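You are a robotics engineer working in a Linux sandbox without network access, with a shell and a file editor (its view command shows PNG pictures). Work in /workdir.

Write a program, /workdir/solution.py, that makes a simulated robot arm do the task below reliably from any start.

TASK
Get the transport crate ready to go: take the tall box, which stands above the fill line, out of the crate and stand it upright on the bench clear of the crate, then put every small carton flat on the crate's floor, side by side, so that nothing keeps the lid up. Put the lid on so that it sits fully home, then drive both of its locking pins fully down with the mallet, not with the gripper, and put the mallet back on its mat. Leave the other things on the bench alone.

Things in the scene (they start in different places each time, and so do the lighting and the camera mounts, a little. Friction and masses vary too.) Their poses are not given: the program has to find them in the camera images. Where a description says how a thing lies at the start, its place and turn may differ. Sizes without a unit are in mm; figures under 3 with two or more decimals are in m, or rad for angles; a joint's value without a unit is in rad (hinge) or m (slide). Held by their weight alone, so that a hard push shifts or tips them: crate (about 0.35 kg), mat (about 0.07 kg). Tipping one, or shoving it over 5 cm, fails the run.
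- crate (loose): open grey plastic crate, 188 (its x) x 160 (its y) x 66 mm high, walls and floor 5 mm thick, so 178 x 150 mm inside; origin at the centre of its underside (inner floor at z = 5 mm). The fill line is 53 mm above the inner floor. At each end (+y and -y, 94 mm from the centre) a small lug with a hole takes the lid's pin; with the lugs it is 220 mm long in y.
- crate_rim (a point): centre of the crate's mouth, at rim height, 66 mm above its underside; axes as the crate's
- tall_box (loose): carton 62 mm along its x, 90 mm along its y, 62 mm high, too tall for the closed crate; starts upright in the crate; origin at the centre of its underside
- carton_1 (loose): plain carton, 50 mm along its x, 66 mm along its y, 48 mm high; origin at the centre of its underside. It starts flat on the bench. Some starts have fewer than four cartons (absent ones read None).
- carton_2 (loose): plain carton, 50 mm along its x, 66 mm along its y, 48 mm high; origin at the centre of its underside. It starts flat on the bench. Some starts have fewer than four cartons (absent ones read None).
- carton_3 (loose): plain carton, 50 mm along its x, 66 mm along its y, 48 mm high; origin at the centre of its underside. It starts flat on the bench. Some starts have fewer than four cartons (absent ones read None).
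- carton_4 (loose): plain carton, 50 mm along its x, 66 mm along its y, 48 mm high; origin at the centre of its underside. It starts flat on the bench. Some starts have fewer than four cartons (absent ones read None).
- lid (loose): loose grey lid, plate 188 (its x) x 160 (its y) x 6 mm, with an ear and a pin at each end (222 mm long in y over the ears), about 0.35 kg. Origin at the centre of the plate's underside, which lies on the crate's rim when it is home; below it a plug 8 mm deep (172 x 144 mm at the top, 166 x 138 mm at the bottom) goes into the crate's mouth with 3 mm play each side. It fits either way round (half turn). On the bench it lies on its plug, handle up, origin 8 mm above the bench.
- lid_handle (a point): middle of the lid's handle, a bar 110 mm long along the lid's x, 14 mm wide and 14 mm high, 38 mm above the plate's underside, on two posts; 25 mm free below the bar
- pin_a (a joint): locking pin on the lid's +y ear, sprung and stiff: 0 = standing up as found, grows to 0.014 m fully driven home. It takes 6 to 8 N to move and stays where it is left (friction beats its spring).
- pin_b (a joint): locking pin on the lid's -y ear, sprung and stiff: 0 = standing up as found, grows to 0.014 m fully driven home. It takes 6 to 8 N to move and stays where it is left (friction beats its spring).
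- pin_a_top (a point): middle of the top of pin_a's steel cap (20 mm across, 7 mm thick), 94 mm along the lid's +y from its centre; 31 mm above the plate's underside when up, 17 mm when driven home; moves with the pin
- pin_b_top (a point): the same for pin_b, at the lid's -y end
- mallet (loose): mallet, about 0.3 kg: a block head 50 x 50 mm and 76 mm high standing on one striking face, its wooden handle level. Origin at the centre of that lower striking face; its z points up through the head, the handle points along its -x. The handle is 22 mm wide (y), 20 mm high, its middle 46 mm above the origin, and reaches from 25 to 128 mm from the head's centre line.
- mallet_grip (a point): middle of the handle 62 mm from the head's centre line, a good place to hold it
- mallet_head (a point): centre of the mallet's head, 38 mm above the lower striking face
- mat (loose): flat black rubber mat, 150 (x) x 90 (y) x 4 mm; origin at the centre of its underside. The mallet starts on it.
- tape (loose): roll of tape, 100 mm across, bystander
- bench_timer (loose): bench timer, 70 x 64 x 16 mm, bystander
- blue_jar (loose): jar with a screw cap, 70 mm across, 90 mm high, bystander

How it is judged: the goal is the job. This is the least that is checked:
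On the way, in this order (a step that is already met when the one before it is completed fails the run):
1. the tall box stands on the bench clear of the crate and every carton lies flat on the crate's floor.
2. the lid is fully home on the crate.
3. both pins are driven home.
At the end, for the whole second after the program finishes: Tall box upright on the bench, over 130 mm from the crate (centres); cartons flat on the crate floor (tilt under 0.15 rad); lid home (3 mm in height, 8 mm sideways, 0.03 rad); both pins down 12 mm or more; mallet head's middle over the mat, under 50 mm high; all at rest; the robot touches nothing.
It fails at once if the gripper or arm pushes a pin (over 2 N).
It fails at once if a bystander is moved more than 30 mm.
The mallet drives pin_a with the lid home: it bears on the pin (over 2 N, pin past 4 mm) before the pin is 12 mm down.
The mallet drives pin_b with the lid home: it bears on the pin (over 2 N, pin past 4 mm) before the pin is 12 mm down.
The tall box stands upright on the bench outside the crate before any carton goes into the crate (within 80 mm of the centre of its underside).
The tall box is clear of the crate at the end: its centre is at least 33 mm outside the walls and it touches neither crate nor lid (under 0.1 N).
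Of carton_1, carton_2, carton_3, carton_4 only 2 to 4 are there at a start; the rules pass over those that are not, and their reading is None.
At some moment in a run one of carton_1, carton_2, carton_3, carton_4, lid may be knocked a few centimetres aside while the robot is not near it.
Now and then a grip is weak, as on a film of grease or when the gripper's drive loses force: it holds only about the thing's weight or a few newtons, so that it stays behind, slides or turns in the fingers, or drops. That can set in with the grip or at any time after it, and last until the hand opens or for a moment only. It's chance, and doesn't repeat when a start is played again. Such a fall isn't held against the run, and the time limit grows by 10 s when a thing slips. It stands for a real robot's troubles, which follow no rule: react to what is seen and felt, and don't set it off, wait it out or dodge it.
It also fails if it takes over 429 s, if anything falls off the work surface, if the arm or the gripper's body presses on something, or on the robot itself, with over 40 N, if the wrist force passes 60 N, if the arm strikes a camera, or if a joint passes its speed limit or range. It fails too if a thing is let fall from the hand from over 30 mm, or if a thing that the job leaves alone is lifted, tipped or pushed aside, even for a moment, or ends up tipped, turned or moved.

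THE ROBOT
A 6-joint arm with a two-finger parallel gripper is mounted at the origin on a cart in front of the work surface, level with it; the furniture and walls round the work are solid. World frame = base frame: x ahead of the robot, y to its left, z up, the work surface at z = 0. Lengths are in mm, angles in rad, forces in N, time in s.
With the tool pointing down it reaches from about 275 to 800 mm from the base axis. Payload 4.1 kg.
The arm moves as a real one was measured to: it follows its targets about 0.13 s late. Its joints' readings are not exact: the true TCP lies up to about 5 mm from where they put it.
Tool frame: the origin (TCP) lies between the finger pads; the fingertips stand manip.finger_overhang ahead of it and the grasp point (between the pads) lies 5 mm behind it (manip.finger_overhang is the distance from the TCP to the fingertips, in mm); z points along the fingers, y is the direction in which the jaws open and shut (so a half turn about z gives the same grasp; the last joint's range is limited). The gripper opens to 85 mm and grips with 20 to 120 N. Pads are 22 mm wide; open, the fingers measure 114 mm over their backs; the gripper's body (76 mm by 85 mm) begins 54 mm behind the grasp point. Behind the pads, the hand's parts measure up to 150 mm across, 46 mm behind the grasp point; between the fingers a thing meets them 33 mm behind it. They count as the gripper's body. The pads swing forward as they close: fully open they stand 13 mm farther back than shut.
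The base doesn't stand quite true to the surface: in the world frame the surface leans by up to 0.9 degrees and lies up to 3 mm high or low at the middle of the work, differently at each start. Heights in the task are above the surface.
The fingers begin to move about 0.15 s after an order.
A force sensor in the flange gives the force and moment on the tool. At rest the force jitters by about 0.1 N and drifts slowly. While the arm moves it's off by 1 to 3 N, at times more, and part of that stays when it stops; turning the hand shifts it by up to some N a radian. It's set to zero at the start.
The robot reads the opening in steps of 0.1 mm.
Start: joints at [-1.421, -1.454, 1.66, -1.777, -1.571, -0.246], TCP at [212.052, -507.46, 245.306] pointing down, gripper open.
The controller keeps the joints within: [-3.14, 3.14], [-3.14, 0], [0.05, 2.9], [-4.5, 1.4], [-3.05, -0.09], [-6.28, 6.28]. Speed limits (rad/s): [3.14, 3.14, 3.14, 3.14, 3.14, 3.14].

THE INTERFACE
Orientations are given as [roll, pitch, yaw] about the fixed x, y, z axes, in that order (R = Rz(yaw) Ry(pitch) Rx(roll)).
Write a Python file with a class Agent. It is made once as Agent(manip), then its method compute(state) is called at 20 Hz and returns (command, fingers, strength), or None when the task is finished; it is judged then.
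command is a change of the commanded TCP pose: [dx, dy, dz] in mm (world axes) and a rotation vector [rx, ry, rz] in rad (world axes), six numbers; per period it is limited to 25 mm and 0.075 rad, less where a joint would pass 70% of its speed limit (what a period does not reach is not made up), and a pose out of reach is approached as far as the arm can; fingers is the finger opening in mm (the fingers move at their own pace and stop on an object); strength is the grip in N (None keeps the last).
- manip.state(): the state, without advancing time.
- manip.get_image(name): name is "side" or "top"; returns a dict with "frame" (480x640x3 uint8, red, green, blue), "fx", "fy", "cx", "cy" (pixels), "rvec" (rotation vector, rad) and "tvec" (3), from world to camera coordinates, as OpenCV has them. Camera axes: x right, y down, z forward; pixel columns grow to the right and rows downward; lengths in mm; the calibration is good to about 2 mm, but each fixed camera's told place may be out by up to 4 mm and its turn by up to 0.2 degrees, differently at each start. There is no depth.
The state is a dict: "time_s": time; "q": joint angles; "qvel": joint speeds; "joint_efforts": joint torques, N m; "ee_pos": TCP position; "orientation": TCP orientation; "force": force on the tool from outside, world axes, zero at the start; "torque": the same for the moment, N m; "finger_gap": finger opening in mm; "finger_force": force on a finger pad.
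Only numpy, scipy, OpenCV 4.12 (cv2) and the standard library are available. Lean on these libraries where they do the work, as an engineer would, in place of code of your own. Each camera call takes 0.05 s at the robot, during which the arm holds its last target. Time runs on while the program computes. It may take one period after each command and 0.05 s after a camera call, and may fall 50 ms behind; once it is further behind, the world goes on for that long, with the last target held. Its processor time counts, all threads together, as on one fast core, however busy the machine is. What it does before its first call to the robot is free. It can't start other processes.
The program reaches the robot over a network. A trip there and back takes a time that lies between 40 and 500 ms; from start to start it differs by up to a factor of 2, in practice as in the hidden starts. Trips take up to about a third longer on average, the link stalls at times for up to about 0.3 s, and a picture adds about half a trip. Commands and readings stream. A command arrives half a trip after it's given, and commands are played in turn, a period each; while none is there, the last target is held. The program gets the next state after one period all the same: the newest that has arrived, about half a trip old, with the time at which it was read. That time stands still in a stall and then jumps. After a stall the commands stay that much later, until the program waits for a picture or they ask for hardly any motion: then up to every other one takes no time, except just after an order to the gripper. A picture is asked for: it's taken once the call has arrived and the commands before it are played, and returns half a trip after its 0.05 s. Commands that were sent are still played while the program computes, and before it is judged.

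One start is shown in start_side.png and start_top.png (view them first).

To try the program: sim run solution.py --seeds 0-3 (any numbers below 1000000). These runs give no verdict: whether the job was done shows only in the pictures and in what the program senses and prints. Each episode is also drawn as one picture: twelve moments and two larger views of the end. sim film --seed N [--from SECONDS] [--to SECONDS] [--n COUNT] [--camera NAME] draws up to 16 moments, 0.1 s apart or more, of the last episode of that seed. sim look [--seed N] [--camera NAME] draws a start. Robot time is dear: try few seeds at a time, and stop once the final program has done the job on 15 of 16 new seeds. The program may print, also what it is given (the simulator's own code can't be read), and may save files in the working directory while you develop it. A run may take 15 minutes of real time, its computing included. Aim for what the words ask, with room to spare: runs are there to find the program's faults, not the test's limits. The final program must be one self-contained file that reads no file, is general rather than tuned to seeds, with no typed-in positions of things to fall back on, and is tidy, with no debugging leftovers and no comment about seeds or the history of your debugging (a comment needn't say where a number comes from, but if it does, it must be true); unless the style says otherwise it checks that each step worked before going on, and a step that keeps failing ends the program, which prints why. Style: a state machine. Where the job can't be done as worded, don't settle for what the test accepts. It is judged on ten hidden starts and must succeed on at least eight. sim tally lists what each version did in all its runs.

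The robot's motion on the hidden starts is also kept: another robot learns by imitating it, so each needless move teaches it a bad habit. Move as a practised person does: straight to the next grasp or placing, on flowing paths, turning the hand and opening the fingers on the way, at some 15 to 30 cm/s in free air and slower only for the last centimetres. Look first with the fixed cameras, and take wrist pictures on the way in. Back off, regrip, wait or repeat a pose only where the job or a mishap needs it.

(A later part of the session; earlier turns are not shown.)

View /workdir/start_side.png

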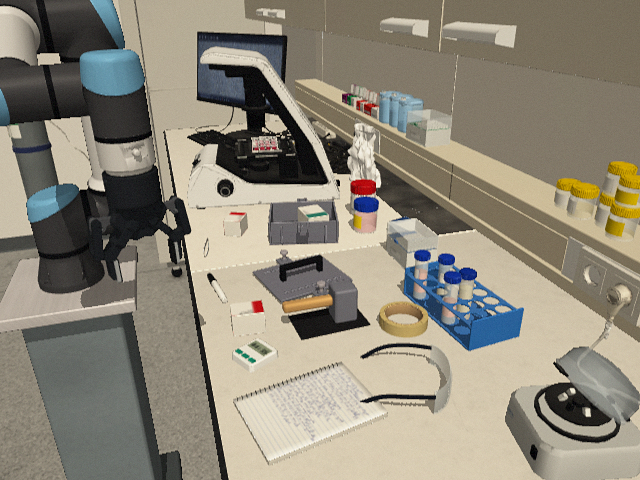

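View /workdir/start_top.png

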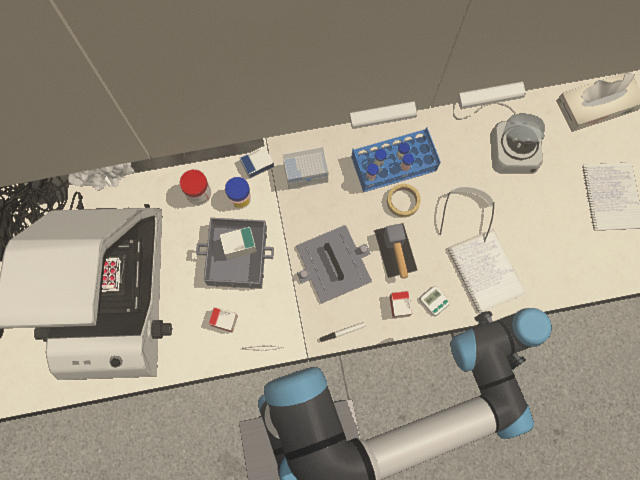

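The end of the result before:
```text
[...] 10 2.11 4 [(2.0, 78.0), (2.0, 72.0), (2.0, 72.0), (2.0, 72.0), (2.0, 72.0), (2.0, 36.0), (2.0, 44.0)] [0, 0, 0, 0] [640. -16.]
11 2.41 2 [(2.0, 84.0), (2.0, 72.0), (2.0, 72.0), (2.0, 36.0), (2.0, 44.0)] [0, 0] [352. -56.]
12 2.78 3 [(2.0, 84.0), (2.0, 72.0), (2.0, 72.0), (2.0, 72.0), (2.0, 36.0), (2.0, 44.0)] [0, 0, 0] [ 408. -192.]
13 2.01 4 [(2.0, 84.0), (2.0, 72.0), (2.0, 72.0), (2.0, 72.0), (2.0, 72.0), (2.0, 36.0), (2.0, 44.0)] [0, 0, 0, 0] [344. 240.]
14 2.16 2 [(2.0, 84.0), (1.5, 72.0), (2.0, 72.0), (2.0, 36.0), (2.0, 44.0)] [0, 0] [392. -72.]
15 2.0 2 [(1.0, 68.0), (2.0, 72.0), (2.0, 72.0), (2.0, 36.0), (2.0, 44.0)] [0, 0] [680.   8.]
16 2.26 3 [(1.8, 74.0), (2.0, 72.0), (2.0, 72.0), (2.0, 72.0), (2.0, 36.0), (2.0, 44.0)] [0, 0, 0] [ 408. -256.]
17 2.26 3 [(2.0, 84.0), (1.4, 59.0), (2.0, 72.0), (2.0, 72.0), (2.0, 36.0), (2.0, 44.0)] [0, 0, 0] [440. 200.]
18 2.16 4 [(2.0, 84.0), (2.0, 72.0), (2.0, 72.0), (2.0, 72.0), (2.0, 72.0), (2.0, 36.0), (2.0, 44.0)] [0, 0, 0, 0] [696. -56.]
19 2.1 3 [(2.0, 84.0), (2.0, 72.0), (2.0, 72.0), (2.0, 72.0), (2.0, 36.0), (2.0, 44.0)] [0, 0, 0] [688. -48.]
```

```bash
cd /workdir; sim run dev/logged.py --seeds 0-3
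```

```text
seed 0: ran (73.65 s, 1.48 s of it while the program computed)
  peaks (forces smoothed over 0.04 s; joint_speed as a share of its limit): {'wrist_N': 15.78, 'joint_speed': 0.43}
  printed:
    log /workdir/logs/1799221139_322.pkl
    72.2 s, the crate is packed, closed and locked, and the mallet is on its mat
seed 1: ran (51.1 s, 1.39 s of it while the program computed)
  peaks (forces smoothed over 0.04 s; joint_speed as a share of its limit): {'wrist_N': 17.7, 'joint_speed': 0.27}
  printed:
    log /workdir/logs/1799221139_672.pkl
    36.5 s, the mallet has shifted in the fingers
    49.6 s, the crate is packed, closed and locked, and the mallet is on its mat
seed 2: stopped at 20.82 s: the program stopped with an error, or used up its computing time (20.82 s, 1.15 s of it while the program computed)
  peaks (forces smoothed over 0.04 s; joint_speed as a share of its limit): {'wrist_N': 4.59, 'joint_speed': 0.26}
  printed:
    Traceback (most recent call last):
      File "/workdir/dev/logged.py", line 1722, in compute
        r = super().compute(s)
      File "/workdir/dev/logged.py", line 1328, in compute
        tool = next(self.machine, None)
      File "/workdir/dev/logged.py", line 1341, in run
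        state = result if isinstance(result, State) else (yield from result)
                                                          ^^^^^^^^^^^^^^^^^
      File "/workdir/dev/logged.py", line 1650, in survey
        yield from self.move(vantage(scene, lost.middle, self.tool, self.q, 150 * (self.mishaps > 1)))
                             ~~~~~~~^^^^^^^^^^^^^^^^^^^^^^^^^^^^^^^^^^^^^^^^^^^^^^^^^^^^^^^^^^^^^^^^^
      File "/workdir/dev/logged.py", line 1038, in vantage
        hidden = sum(np.isfinite(arm.trace(eye, unit(points - eye))[0]).sum() for eye in eyes)
      File "/workdir/dev/logged.py", line 1038, in <genexpr>
        hidden = sum(np.isfinite(arm.trace(eye, unit(points - eye))[0]).sum() for eye in eyes)
                                 ~~~~~~~~~^^^^^^^^^^^^^^^^^^^^^^^^^
      File "/workdir/dev/logged.py", line 140, in trace
        box, ray = ranges.argmin(0), np.arange(len(rays))
                   ~~~~~~~~~~~~~^^^
    ValueError: attempt to get argmin of an empty sequence
    log /workdir/logs/1799221138_301.pkl
    20.5 s, APPROACH: the carton is not where it was
seed 3: stopped at 13.39 s: the program stopped with an error, or used up its computing time (13.39 s, 0.87 s of it while the program computed)
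  peaks (forces smoothed over 0.04 s; joint_speed as a share of its limit): {'wrist_N': 4.72, 'joint_speed': 0.22}
  printed:
    Traceback (most recent call last):
      File "/workdir/dev/logged.py", line 1722, in compute
        r = super().compute(s)
      File "/workdir/dev/logged.py", line 1328, in compute
        tool = next(self.machine, None)
      File "/workdir/dev/logged.py", line 1341, in run
        state = result if isinstance(result, State) else (yield from result)
                                                          ^^^^^^^^^^^^^^^^^
      File "/workdir/dev/logged.py", line 1650, in survey
        yield from self.move(vantage(scene, lost.middle, self.tool, self.q, 150 * (self.mishaps > 1)))
                             ~~~~~~~^^^^^^^^^^^^^^^^^^^^^^^^^^^^^^^^^^^^^^^^^^^^^^^^^^^^^^^^^^^^^^^^^
      File "/workdir/dev/logged.py", line 1038, in vantage
        hidden = sum(np.isfinite(arm.trace(eye, unit(points - eye))[0]).sum() for eye in eyes)
      File "/workdir/dev/logged.py", line 1038, in <genexpr>
        hidden = sum(np.isfinite(arm.trace(eye, unit(points - eye))[0]).sum() for eye in eyes)
                                 ~~~~~~~~~^^^^^^^^^^^^^^^^^^^^^^^^^
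      File "/workdir/dev/logged.py", line 140, in trace
        box, ray = ranges.argmin(0), np.arange(len(rays))
                   ~~~~~~~~~~~~~^^^
    ValueError: attempt to get argmin of an empty sequence
    log /workdir/logs/1799221139_607.pkl
    11.9 s, APPROACH: the carton is not where it was
seed 0 drawn, picture: /workdir/pics/film_37_0.png
seed 1 drawn, picture: /workdir/pics/film_37_1.png
seed 2 drawn, picture: /workdir/pics/film_37_2.png
seed 3 drawn, picture: /workdir/pics/film_37_3.png
4 run
```

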